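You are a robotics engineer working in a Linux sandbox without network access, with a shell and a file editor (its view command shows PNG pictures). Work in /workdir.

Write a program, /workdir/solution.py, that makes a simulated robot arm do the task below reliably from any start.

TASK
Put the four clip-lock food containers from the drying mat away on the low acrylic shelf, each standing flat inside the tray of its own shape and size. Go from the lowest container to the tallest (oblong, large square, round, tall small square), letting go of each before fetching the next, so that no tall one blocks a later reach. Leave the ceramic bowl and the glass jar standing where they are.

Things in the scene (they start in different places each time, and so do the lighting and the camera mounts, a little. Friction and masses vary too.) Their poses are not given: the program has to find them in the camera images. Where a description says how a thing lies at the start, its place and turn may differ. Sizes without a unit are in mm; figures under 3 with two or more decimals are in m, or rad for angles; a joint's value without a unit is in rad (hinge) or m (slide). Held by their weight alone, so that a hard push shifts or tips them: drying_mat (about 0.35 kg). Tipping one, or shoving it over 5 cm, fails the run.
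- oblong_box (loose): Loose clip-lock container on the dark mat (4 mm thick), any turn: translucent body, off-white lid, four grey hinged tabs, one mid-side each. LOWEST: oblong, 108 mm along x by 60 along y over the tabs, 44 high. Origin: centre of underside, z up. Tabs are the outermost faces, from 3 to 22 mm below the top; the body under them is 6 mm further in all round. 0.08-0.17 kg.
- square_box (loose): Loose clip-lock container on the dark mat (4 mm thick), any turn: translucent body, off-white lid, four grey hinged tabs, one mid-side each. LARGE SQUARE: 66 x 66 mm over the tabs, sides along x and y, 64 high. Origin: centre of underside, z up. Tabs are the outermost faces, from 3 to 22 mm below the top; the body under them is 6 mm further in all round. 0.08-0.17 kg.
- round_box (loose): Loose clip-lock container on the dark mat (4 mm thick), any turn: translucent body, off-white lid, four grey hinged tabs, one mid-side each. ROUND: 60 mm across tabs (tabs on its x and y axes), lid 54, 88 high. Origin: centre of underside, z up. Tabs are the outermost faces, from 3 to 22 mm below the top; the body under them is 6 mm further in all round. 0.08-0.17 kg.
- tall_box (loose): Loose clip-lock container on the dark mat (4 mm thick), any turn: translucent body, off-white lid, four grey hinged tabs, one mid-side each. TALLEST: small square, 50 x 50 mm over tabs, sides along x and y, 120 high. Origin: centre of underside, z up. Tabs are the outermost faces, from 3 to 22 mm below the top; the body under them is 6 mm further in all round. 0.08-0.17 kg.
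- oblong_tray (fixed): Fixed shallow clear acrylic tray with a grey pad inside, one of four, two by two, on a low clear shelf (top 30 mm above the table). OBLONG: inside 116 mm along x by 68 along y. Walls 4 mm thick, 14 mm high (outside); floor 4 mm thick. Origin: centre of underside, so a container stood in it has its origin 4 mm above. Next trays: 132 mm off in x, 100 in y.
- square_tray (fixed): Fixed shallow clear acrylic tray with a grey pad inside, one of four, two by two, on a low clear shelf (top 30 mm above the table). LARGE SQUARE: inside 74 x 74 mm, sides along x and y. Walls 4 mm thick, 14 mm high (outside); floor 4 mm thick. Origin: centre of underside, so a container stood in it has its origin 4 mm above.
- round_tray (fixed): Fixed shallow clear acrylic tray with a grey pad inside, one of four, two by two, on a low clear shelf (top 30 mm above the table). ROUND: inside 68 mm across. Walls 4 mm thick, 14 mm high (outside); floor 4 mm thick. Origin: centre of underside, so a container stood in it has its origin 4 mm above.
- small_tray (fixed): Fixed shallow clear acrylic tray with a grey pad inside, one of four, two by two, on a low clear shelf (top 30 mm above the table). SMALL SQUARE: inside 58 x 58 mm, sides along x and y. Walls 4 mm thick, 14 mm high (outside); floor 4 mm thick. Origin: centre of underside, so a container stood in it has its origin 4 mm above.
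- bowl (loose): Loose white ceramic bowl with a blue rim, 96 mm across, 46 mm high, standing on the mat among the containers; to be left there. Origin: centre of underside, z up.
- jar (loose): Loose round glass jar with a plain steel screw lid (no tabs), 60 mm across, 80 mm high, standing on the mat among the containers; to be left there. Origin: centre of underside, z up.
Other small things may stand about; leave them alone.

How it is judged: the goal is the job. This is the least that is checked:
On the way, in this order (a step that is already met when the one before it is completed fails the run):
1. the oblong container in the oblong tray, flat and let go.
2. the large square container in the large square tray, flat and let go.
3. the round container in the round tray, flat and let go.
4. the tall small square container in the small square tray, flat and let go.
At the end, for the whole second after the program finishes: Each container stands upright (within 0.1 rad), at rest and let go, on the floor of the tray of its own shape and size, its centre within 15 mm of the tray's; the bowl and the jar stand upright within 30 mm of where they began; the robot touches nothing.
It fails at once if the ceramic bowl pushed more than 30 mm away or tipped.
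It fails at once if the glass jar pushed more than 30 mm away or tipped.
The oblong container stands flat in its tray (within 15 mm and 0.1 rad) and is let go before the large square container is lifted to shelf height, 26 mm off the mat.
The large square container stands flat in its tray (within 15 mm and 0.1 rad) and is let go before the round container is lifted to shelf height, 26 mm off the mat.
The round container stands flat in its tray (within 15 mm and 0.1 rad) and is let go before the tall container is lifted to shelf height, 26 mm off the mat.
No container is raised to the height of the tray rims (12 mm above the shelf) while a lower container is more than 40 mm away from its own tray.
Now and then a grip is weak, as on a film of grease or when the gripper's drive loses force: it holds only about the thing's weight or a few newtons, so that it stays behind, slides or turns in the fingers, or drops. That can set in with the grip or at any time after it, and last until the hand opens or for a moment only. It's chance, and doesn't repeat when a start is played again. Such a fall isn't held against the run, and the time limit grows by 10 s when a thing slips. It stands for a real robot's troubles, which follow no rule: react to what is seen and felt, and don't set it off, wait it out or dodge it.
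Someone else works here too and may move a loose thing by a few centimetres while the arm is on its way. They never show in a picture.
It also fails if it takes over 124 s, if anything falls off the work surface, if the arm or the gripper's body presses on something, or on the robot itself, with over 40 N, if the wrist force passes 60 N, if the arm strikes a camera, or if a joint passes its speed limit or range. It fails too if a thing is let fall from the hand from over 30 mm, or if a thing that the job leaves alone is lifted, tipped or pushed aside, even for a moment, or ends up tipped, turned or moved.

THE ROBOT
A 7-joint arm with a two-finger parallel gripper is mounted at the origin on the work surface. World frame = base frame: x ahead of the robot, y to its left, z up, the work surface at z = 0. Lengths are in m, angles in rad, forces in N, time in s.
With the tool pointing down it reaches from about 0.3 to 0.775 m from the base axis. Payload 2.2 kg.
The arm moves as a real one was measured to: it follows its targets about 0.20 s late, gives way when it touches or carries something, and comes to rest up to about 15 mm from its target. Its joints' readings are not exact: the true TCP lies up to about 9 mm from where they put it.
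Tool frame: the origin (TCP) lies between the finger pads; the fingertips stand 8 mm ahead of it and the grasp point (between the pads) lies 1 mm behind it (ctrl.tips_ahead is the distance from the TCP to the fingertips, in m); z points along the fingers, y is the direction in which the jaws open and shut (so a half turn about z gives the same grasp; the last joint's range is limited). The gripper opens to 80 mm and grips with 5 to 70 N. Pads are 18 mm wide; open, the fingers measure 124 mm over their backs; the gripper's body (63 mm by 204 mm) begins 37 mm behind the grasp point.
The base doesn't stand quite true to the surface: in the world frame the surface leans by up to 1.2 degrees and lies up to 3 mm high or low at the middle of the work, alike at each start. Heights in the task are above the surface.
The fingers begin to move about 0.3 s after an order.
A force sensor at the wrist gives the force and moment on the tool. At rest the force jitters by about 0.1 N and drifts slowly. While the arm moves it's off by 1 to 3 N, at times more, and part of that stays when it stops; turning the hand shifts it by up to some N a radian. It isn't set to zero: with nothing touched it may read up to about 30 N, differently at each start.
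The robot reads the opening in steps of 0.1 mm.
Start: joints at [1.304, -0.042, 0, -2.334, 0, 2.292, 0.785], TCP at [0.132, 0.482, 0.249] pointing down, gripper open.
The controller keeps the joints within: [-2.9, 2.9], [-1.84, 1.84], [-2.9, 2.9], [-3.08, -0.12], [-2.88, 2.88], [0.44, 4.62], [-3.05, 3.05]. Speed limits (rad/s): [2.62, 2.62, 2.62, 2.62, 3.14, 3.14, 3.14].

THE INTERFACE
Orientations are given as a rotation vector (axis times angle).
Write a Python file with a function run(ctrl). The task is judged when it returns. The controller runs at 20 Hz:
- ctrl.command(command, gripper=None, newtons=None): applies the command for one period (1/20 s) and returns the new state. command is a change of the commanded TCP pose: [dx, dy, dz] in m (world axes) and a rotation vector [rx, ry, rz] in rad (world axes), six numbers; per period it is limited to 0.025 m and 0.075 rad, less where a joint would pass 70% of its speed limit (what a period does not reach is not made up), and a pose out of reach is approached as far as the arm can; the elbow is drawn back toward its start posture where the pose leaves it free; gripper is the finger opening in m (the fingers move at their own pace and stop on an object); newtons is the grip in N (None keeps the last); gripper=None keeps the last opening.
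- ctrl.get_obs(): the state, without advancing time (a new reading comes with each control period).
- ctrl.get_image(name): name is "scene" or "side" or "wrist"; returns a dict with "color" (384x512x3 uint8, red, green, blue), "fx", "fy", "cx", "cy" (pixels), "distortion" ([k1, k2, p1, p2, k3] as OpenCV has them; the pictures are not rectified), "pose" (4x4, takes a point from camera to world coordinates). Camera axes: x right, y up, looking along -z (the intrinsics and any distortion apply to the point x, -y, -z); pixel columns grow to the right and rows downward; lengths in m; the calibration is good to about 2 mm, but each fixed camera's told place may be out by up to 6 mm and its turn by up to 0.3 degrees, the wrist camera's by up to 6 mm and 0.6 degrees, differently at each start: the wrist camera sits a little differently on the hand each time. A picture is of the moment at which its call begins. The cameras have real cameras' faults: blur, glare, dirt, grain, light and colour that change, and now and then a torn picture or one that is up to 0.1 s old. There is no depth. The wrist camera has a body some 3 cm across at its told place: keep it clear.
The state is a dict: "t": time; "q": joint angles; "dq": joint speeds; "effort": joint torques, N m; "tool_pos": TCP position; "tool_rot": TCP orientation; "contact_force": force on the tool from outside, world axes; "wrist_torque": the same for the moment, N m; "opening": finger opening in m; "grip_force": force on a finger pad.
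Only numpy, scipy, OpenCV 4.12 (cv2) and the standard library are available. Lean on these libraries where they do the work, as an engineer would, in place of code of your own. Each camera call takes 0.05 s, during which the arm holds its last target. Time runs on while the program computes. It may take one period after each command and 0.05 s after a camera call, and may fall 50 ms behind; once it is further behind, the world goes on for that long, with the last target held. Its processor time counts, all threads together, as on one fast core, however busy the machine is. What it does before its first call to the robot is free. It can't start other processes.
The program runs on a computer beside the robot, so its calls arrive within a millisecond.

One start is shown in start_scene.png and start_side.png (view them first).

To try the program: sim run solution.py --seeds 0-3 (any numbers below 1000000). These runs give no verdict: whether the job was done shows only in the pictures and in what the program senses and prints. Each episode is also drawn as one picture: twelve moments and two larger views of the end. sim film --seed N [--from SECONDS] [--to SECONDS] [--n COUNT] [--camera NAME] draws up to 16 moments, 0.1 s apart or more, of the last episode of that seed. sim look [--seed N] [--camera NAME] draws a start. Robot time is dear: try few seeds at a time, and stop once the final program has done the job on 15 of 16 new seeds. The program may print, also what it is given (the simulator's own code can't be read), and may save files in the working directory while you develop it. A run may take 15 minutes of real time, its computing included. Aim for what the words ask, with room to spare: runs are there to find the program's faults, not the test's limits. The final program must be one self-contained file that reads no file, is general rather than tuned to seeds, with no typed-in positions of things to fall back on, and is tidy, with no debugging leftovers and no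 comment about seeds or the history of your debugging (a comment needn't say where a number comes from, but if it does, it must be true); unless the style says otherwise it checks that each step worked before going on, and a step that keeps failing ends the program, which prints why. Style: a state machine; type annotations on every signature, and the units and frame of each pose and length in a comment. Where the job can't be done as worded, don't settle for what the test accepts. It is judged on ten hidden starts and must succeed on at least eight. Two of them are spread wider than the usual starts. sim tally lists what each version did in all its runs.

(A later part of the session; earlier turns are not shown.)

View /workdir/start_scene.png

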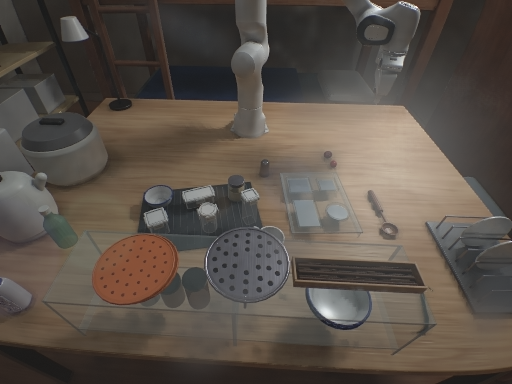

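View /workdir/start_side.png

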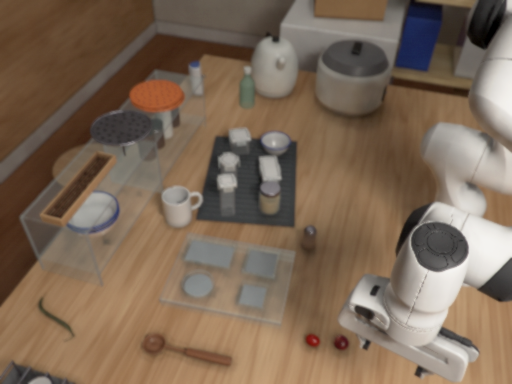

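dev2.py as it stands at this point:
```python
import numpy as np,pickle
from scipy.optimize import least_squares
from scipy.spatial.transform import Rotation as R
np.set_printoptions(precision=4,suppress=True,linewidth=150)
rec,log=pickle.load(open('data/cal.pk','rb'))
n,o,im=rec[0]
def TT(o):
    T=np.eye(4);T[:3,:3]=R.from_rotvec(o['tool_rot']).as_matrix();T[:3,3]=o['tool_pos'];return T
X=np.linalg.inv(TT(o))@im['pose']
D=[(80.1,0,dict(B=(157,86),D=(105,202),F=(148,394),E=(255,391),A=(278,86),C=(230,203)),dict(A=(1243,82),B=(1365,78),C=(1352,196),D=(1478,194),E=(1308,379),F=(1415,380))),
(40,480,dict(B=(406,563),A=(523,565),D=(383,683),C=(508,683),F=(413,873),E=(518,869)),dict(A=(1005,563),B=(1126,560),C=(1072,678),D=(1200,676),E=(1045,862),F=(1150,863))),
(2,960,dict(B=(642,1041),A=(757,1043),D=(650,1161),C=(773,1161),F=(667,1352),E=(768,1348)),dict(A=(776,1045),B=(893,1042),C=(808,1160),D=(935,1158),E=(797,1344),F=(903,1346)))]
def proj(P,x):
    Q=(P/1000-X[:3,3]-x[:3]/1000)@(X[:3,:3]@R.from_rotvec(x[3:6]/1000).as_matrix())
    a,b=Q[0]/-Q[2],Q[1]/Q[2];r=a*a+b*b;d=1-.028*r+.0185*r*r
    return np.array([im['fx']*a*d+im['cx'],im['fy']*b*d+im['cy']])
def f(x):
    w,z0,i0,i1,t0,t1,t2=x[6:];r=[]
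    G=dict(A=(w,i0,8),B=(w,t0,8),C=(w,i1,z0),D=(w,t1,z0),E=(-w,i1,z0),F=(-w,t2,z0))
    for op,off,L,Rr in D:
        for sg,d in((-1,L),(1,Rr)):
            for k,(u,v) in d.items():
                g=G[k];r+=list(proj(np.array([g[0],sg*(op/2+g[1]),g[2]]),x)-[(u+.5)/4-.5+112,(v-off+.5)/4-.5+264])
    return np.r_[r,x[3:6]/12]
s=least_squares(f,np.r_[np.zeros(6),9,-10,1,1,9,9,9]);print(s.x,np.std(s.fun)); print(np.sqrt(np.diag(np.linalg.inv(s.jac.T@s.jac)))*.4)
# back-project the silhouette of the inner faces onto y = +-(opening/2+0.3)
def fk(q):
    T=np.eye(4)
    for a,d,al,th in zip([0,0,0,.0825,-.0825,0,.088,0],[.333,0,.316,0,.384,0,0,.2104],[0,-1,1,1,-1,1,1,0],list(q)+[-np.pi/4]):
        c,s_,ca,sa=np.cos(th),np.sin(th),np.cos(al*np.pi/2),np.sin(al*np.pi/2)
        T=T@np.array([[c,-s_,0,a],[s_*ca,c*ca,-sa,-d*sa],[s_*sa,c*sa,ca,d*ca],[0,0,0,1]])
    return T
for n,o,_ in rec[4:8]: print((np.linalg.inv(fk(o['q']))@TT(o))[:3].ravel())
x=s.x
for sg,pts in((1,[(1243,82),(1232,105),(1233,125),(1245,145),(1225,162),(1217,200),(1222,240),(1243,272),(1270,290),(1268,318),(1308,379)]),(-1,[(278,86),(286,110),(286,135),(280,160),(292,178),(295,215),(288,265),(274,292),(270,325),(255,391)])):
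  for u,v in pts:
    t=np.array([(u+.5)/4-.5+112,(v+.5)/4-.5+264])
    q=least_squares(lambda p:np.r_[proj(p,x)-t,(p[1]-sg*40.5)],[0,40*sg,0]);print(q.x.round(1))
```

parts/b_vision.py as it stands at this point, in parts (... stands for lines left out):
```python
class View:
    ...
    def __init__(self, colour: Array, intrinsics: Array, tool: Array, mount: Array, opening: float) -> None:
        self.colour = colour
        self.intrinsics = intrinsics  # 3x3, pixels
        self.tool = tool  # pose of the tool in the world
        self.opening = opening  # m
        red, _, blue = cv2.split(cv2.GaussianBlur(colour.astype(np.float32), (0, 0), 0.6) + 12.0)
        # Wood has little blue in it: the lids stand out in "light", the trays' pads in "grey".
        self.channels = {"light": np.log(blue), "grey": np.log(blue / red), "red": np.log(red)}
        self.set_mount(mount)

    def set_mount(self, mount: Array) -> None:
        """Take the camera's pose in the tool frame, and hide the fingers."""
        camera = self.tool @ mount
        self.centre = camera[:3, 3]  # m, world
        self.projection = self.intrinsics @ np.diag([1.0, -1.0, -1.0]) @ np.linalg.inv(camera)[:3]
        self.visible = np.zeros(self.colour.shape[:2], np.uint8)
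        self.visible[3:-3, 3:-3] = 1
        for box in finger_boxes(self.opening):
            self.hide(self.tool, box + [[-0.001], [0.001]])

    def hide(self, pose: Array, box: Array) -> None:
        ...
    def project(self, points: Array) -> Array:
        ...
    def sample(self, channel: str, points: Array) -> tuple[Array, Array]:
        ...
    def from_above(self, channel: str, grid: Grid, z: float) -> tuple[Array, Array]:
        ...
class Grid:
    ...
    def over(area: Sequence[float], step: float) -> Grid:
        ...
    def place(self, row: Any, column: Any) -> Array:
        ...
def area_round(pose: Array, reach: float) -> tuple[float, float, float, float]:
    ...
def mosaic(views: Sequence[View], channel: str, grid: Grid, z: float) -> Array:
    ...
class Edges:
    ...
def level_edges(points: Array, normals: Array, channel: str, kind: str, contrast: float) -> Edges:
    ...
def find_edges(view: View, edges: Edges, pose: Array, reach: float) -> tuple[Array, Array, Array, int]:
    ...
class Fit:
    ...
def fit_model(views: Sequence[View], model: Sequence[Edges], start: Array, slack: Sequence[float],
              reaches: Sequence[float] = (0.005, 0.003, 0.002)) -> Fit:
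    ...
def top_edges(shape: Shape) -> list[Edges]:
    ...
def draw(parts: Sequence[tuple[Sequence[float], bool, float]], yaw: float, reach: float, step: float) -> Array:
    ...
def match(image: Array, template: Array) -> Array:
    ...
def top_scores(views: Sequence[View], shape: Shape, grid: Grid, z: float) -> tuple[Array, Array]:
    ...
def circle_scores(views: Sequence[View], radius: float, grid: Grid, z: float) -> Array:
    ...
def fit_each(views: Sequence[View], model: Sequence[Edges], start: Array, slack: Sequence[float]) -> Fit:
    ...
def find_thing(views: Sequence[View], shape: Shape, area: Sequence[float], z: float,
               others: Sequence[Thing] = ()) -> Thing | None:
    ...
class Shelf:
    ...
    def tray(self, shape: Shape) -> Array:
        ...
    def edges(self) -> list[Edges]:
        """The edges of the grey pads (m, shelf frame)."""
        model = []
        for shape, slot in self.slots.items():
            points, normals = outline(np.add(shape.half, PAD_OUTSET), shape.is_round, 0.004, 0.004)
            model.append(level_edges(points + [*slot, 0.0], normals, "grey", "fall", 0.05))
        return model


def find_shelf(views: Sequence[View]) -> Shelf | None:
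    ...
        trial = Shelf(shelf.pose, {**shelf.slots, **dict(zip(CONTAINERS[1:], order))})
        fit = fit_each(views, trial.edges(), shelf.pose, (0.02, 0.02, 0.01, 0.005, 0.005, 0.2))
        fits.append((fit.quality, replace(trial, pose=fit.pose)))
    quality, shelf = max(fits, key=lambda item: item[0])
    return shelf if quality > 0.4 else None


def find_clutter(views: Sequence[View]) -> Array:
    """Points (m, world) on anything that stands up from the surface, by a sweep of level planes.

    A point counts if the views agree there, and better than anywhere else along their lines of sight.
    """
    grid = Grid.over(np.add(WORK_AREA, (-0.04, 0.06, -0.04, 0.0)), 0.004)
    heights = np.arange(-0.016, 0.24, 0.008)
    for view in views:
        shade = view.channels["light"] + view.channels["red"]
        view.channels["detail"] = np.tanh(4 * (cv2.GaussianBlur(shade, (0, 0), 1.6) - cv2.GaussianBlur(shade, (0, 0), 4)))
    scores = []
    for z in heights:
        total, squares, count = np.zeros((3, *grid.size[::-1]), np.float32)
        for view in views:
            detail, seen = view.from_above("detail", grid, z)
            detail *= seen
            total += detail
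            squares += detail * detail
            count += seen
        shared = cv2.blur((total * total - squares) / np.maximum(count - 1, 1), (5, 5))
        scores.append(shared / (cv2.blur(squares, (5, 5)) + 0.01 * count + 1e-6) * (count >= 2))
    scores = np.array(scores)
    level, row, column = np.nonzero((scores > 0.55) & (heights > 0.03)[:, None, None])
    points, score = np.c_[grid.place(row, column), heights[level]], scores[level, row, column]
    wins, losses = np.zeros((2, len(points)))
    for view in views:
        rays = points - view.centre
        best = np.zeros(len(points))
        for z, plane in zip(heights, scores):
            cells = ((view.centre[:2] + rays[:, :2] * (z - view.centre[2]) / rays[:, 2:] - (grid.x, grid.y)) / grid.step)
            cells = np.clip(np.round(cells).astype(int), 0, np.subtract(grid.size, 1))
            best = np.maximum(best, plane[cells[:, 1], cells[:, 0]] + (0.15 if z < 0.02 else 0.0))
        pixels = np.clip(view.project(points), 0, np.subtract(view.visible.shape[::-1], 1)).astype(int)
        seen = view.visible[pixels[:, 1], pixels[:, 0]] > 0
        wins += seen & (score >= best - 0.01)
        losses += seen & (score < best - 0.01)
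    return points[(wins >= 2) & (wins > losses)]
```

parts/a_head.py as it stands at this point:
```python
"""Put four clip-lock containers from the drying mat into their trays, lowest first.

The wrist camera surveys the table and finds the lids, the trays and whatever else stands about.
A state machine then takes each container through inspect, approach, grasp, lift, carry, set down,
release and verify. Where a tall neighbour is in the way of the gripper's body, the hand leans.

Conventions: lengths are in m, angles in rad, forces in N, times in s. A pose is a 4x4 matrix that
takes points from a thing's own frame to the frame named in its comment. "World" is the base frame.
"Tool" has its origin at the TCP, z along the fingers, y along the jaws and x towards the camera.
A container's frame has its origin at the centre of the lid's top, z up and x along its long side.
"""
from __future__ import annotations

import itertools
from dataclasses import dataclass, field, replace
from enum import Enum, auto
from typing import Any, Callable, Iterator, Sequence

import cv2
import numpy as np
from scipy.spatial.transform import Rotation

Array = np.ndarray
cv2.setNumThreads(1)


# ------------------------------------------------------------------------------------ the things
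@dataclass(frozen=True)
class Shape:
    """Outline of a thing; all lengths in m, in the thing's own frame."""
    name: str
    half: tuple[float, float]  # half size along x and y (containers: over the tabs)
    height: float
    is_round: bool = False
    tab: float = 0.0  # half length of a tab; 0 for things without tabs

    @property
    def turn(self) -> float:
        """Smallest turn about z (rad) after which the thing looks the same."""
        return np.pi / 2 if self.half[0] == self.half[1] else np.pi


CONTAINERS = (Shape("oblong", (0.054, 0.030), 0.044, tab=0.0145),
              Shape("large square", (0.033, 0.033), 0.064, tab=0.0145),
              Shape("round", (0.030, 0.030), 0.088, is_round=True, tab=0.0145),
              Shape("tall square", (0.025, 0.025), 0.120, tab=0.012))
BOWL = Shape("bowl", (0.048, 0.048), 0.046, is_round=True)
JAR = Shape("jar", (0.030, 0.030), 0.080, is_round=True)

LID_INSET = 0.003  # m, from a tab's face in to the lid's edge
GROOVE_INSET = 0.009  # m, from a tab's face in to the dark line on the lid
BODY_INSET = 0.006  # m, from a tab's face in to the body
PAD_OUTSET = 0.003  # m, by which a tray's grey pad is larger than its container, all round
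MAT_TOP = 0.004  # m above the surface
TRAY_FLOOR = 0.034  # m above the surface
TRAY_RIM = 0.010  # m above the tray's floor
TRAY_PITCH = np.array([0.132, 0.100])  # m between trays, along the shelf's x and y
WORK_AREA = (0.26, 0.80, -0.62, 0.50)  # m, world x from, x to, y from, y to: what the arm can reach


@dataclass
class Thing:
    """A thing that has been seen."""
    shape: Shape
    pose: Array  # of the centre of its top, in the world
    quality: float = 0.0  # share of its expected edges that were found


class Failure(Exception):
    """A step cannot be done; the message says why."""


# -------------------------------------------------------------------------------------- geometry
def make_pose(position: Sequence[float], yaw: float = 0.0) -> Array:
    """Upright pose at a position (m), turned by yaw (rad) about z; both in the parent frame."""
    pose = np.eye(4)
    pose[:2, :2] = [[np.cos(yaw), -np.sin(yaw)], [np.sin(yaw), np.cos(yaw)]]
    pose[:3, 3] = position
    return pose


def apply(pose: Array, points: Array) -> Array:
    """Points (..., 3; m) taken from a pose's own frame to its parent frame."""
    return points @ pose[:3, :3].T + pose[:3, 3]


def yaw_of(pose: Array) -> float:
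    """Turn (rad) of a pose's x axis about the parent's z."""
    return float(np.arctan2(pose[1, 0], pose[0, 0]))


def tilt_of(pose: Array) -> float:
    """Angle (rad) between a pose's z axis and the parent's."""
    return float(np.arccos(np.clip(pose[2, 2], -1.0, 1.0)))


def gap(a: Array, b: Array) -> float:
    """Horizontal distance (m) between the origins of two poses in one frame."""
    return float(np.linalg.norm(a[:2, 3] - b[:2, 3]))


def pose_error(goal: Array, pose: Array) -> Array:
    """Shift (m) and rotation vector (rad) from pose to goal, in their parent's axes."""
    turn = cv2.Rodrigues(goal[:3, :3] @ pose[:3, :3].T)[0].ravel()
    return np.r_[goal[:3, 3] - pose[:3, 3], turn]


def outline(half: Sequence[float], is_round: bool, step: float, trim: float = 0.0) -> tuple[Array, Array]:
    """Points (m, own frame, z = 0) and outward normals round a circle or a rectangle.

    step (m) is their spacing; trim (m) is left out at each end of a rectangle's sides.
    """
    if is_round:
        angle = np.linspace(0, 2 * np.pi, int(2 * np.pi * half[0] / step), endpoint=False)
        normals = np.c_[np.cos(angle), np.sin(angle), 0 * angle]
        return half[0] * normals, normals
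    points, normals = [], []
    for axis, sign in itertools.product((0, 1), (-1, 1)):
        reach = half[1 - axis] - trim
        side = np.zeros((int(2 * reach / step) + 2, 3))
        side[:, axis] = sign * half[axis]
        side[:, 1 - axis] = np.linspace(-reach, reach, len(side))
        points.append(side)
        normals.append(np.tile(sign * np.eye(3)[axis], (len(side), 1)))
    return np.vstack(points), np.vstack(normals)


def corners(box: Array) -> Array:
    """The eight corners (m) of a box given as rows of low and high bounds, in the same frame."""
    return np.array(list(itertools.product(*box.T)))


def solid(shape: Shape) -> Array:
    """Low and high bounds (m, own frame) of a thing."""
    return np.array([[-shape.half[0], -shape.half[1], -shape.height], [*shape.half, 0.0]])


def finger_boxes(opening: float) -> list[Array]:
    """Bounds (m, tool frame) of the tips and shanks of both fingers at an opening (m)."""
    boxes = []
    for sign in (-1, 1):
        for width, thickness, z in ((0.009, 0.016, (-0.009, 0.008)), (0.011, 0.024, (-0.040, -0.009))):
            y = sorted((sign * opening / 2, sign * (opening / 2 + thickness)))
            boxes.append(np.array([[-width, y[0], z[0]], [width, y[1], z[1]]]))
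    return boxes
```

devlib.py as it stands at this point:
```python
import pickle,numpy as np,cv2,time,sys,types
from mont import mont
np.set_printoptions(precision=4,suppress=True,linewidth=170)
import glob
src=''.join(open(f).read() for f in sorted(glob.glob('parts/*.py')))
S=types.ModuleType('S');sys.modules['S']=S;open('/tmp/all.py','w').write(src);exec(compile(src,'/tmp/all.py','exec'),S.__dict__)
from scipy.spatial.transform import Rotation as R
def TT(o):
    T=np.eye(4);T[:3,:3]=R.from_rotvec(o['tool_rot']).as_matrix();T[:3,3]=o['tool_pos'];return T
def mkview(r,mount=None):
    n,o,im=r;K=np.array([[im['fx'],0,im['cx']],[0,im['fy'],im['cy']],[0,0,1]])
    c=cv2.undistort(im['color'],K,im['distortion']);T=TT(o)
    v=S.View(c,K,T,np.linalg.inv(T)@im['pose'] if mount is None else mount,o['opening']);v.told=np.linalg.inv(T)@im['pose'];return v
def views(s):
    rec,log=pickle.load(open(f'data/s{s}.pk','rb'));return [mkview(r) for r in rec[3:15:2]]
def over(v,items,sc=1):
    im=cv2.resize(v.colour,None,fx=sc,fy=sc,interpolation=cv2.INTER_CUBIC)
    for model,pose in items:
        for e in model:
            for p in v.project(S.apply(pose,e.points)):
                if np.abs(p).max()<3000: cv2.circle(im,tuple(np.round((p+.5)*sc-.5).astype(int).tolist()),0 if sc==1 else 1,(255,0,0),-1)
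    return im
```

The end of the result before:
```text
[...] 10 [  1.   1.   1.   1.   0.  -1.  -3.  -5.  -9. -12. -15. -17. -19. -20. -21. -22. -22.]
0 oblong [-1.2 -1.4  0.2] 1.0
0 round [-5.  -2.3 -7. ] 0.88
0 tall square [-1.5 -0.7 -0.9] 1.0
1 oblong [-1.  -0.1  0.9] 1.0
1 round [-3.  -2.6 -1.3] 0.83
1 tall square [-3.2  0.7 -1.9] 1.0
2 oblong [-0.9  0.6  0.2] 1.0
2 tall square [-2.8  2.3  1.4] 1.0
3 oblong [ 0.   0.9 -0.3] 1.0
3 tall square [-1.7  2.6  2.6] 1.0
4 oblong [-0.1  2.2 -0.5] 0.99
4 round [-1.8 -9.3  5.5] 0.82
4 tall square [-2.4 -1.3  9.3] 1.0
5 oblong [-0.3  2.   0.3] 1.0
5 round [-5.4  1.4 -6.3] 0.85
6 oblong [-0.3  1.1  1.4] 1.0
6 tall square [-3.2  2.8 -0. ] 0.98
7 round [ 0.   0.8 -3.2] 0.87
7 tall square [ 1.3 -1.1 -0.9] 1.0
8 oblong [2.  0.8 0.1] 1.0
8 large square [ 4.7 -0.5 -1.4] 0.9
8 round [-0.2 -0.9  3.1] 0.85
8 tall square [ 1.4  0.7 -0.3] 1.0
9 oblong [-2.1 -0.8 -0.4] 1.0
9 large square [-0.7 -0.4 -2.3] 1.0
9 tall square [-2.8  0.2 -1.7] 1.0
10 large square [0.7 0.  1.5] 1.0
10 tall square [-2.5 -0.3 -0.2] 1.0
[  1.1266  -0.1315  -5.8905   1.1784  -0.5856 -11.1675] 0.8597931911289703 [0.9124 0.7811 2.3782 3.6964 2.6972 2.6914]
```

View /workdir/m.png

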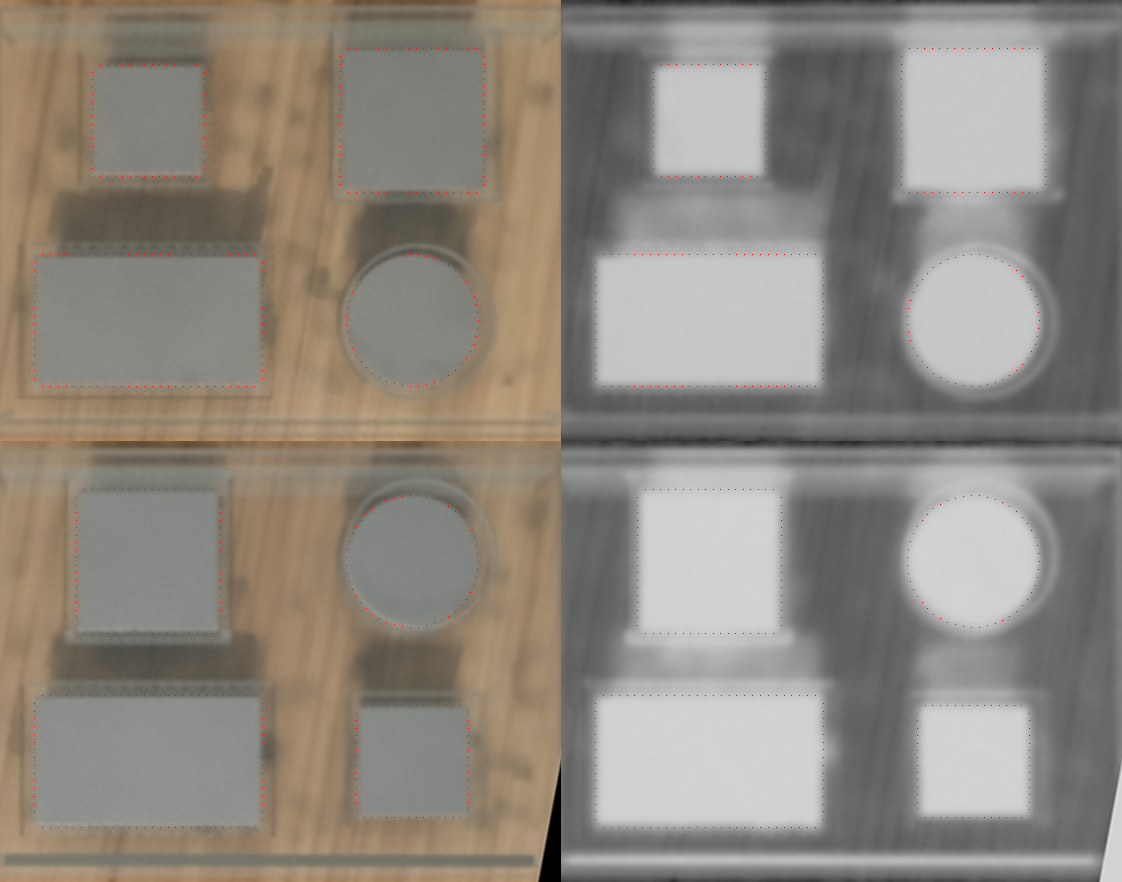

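```bash
cd /workdir; python3 - <<'E'
s=open('dev2.py').read()
s=s.replace("w,z0,i0,i1,t0,t1,t2=x[6:];r=[]","w,wt,i0,i1,t0,t1,t2=x[6:];r=[];z0=-9.3").replace("A=(w,i0,8),B=(w,t0,8)","A=(wt,i0,8),B=(wt,t0,8)").replace("x[3:6]/12]","(x[3:6]-[1.2,-.6,-10])/1.5]").replace("9,-10,1,1","9,8,1,1").replace("sg*40.5","sg*40.2")
open('dev2.py','w').write(s)
E
python3 dev2.py
```

```text
[-0.2855 -0.1504 -4.0828  1.1728  0.4651 -8.4655  8.7665  6.3346  0.0335  0.0223  9.9662  9.0276  7.9484] 0.7072124315553414
[0.1156 0.0734 0.1159 0.5984 0.557  0.4526 0.0331 0.0605 0.059  0.0434 0.0641 0.061  0.0624]
[ 1.     -0.      0.      0.      0.      1.     -0.     -0.     -0.      0.      1.      0.0008]
[ 1.     -0.      0.      0.      0.      1.     -0.      0.     -0.      0.      1.      0.0008]
[ 1.     -0.      0.      0.      0.      1.     -0.     -0.     -0.      0.      1.      0.0008]
[ 1.     -0.     -0.     -0.      0.      1.     -0.     -0.      0.      0.      1.      0.0008]
[ 6.  40.2  7.8]
[ 3.  40.2  8.8]
[ 1.5 40.2  8. ]
[ 1.3 40.2  5.7]
[-2.4 40.2  8.1]
[-6.5 40.2  8.2]
[-9.1 40.2  6.3]
[-9.  40.2  2.3]
[-7.  40.2 -1.8]
[-9.4 40.2 -2.4]
[-9.1 40.2 -8.8]
[  6.7 -40.2   7.5]
[  3.  -40.2   9.3]
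[  1.1 -40.2   8.5]
[  0.7 -40.2   5.7]
[ -3.9 -40.2   9. ]
[ -7.6 -40.2   8.8]
[ -9.5 -40.2   4.7]
[ -7.6 -40.2  -0.4]
[ -8.9 -40.2  -2.5]
[ -9.6 -40.2  -8.4]
```

```bash
cd /workdir; python3 - <<'E'
s=open('parts/b_vision.py').read()
s=s.replace('''        self.channels = {"light": np.log(blue), "grey": np.log(blue / red), "red": np.log(red)}
''','''        red, blue = np.log(red), np.log(blue)
        self.channels = {"light": blue, "red": red, "grey": blue - red, "pad": 2 * blue - red}
''').replace('normals, "grey", "fall", 0.05))\n        return model','normals, "pad", "fall", 0.05))\n        return model')
s=s.replace('''        camera = self.tool @ mount
''','''        self.mount = mount
        camera = self.tool @ mount
''')
s=s.replace('''def find_clutter(''','''def calibrate_mount(views: Sequence[View]) -> Array | None:
    """The camera's true pose in the tool frame, from where the dark pads of the open fingers show."""
    told, half = views[0].mount, views[0].opening / 2
    blend = View(np.mean([view.colour for view in views], axis=0), views[0].intrinsics, np.eye(4), told, 2 * half)
    blend.visible[3:-3, 3:-3] = 1
    model = []
    for sign in (-1, 1):
        for first, last, inward in PAD_EDGES:
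            points = (np.linspace(first, last, 12) + [0, half, 0]) * [1, sign, 1]
            along = (points[-1] - points[0]) / np.linalg.norm(points[-1] - points[0])
            model.append(Edges(points, np.tile(np.multiply(inward, [1, sign, 1]), (12, 1)), np.tile(along, (12, 1)),
                               "red", "fall", 0.08))
    points, across = np.vstack([e.points for e in model]), 0.0008 * np.vstack([e.normals for e in model])
    steps = np.arange(-0.009, 0.0091, 0.001)
    shifts = np.array(list(itertools.product(steps, steps, steps[1::2]))) @ told[:3, :3].T
    outside, seen_outside = blend.sample("red", shifts[:, None] + points - across)
    inside, seen_inside = blend.sample("red", shifts[:, None] + points + across)
    scores = (np.clip(outside - inside, -0.4, 0.4) * (seen_outside & seen_inside)).sum(axis=1)
    fit = fit_model([blend], model, make_pose(shifts[scores.argmax()]), (0.01, 0.01, 0.01, 0.002, 0.001, 0.01),
                    (0.002, 0.0015, 0.0015))
    return np.linalg.inv(fit.pose) @ told if fit.quality > 0.5 else None


def align_views(views: Sequence[View], things: Sequence[Thing], shelf: Shelf) -> None:
    """Correct each view's pose by the few mm that make it agree with the lids and trays as found."""
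    parts = [(top_edges(thing.shape)[0], thing.pose) for thing in things if thing.shape.tab]
    parts += [(edges, shelf.pose) for edges in shelf.edges()]
    for view in views:
        frame = make_pose((*view.centre[:2], 0.0))
        model = []
        for edges, pose in parts:
            local = np.linalg.inv(frame) @ pose
            model.append(level_edges(apply(local, edges.points), edges.normals @ local[:3, :3].T,
                                     edges.channel, edges.kind, edges.contrast))
        fit = fit_model([view], model, frame, (0.003, 0.003, 0.0005, 0.001, 0.001, 0.003), (0.006, 0.004, 0.002))
        if fit.quality > 0.4:
            view.tool = frame @ np.linalg.inv(fit.pose) @ view.tool
            view.set_mount(view.mount)


def find_clutter(''')
s=s.replace('''    return points[(wins >= 2) & (wins > losses)]
''','''    points = points[(wins >= 2) & (wins >= losses)]
    return points[cKDTree(points).query_ball_point(points, 0.013, return_length=True) >= 9]
''').replace("(scores > 0.55)","(scores > 0.45)")
open('parts/b_vision.py','w').write(s)
s=open('parts/a_head.py').read()
s=s.replace("from scipy.spatial.transform import Rotation","from scipy.spatial import cKDTree")
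s=s.replace('''

@dataclass
class Thing''','''
# Edges of a finger's dark pad as the wrist camera sees them: first point, last point (m, tool frame,
# y counted from the pad's gripping face) and the direction that leads into the pad.
PAD_EDGES = (((0.0063, 0.0015, 0.008), (0.0063, 0.0085, 0.008), (-1.0, 0.0, 0.0)),
             ((0.0066, 0.0098, 0.006), (0.0085, 0.0091, -0.007), (0.0, -1.0, 0.0)),
             ((0.005, 0.0002, 0.0083), (-0.006, 0.0002, 0.0083), (0.0, 1.0, 0.0)),
             ((-0.0091, 0.0002, 0.005), (-0.0091, 0.0002, -0.008), (0.0, 1.0, 0.0)))


@dataclass
class Thing''')
s=s.replace("(0.011, 0.024, (-0.040, -0.009))","(0.011, 0.023, (-0.040, -0.009))")
open('parts/a_head.py','w').write(s)
E
cat > dev6.py <<'E'
from devlib import *
out=[];fo=[]
for s in [1,2,4,6,9,10]:
    V=views(s);t=time.process_time();M=S.calibrate_mount(V);print(s,round(time.process_time()-t,2),S.pose_error(M,V[0].told)*1000)
    rec,_=pickle.load(open(f'data/s{s}.pk','rb'));print('  single',S.pose_error(S.calibrate_mount([mkview(rec[2])]),V[0].told)*1000)
    for v in V:v.set_mount(M)
    v=V[0];E=[S.level_edges((np.linspace(a,b,12)+[0,v.opening/2,0])*[1,sg,1],np.zeros((12,3)),'','',0) for a,b,_ in S.PAD_EDGES for sg in(-1,1)]
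    fo.append(over(v,[(E,v.tool)],3)[800:,300:])
    th=[]
    for sh in (*S.CONTAINERS,S.BOWL,S.JAR): th.append(S.find_thing(V,sh,S.WORK_AREA,sh.height+.004,th))
    sf=S.find_shelf(V);print(S.fit_each(V,sf.edges(),sf.pose,[.01]*6).quality)
    t=time.process_time();S.align_views(V,th,sf);P=S.find_clutter(V);print(time.process_time()-t,len(P))
    g=S.Grid.over((.2,.86,-.66,.3),.0015);m=np.exp(S.mosaic(V,'light',g,0.0));m=np.dstack([np.clip(m*.7,0,255).astype('u1')]*3)
    for p in P[np.argsort(P[:,2])]:
        c=cv2.applyColorMap(np.uint8([[min(255,p[2]/.24*255)]]),cv2.COLORMAP_JET)[0,0,::-1]
        cv2.circle(m,(int((p[0]-g.x)/g.step),int((p[1]-g.y)/g.step)),1,c.tolist(),-1)
    out.append(m)
mont(out,'m2.png',3);mont(fo,'m.png',2)
# rack, triangulated roughly from the two fixed cameras
rec,_=pickle.load(open(f'data/s1.pk','rb'))
g=S.Grid.over((.2,1.1,-.8,.7),.002);o=[]
for r in rec[:2]:
  v=mkview(r)
  for z in (0,.2):
    m=np.exp(v.from_above('red',g,z)[0]);m=np.dstack([np.clip(m*1.3,0,255).astype('u1')]*3);m[::50,::2]=m[::2,::50]=(255,0,0);o.append(m)
mont(o,'m3.png',4)
E
python3 dev6.py
```

View /workdir/m.png

View /workdir/m2.png

View /workdir/m3.png

```text
1 0.06 [ 2.4665  4.0339  2.5855 -0.1195 -0.0002  4.0375]
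  single [ 2.8217  4.0217  2.1697 -0.0995 -0.0023  3.2715]
0.7618466047874939
0.27220353500000005 2658
2 0.03 [ 4.784  -1.4588  0.907   0.1689 -0.005  -4.5493]
  single [ 4.7142 -1.4077  1.0663  0.2127  0.0033 -5.4991]
0.8108614232209738
0.23917999099999943 2538
4 0.03 [-0.6193 -0.4347 -3.6515 -0.1138 -0.005   3.8577]
  single [-0.7209 -0.3823 -3.5866 -0.231   0.1826  3.2963]
0.8220973782771536
0.2766996870000007 2753
6 0.04 [ 0.1121 -1.9255  5.6102 -0.1628  0.0003  4.3108]
  single [-0.0149 -1.9823  5.6966 -0.1009 -0.0029  3.0274]
0.5840325064850843
0.23028671999999872 2807
9 0.03 [ 0.3791 -2.646   2.9624  0.0234  0.0002 -0.4297]
  single [ 0.363  -2.7388  2.9369  0.0387  0.0027 -1.0199]
0.7865168539325842
0.2400787330000007 3274
10 0.04 [ 4.3209  3.6966 -1.5416 -0.1836 -0.003   5.2793]
  single [ 4.1659  3.6731 -1.4549 -0.1476  0.0042  4.3802]
0.8607264938773744
0.26413912299999964 2909
```

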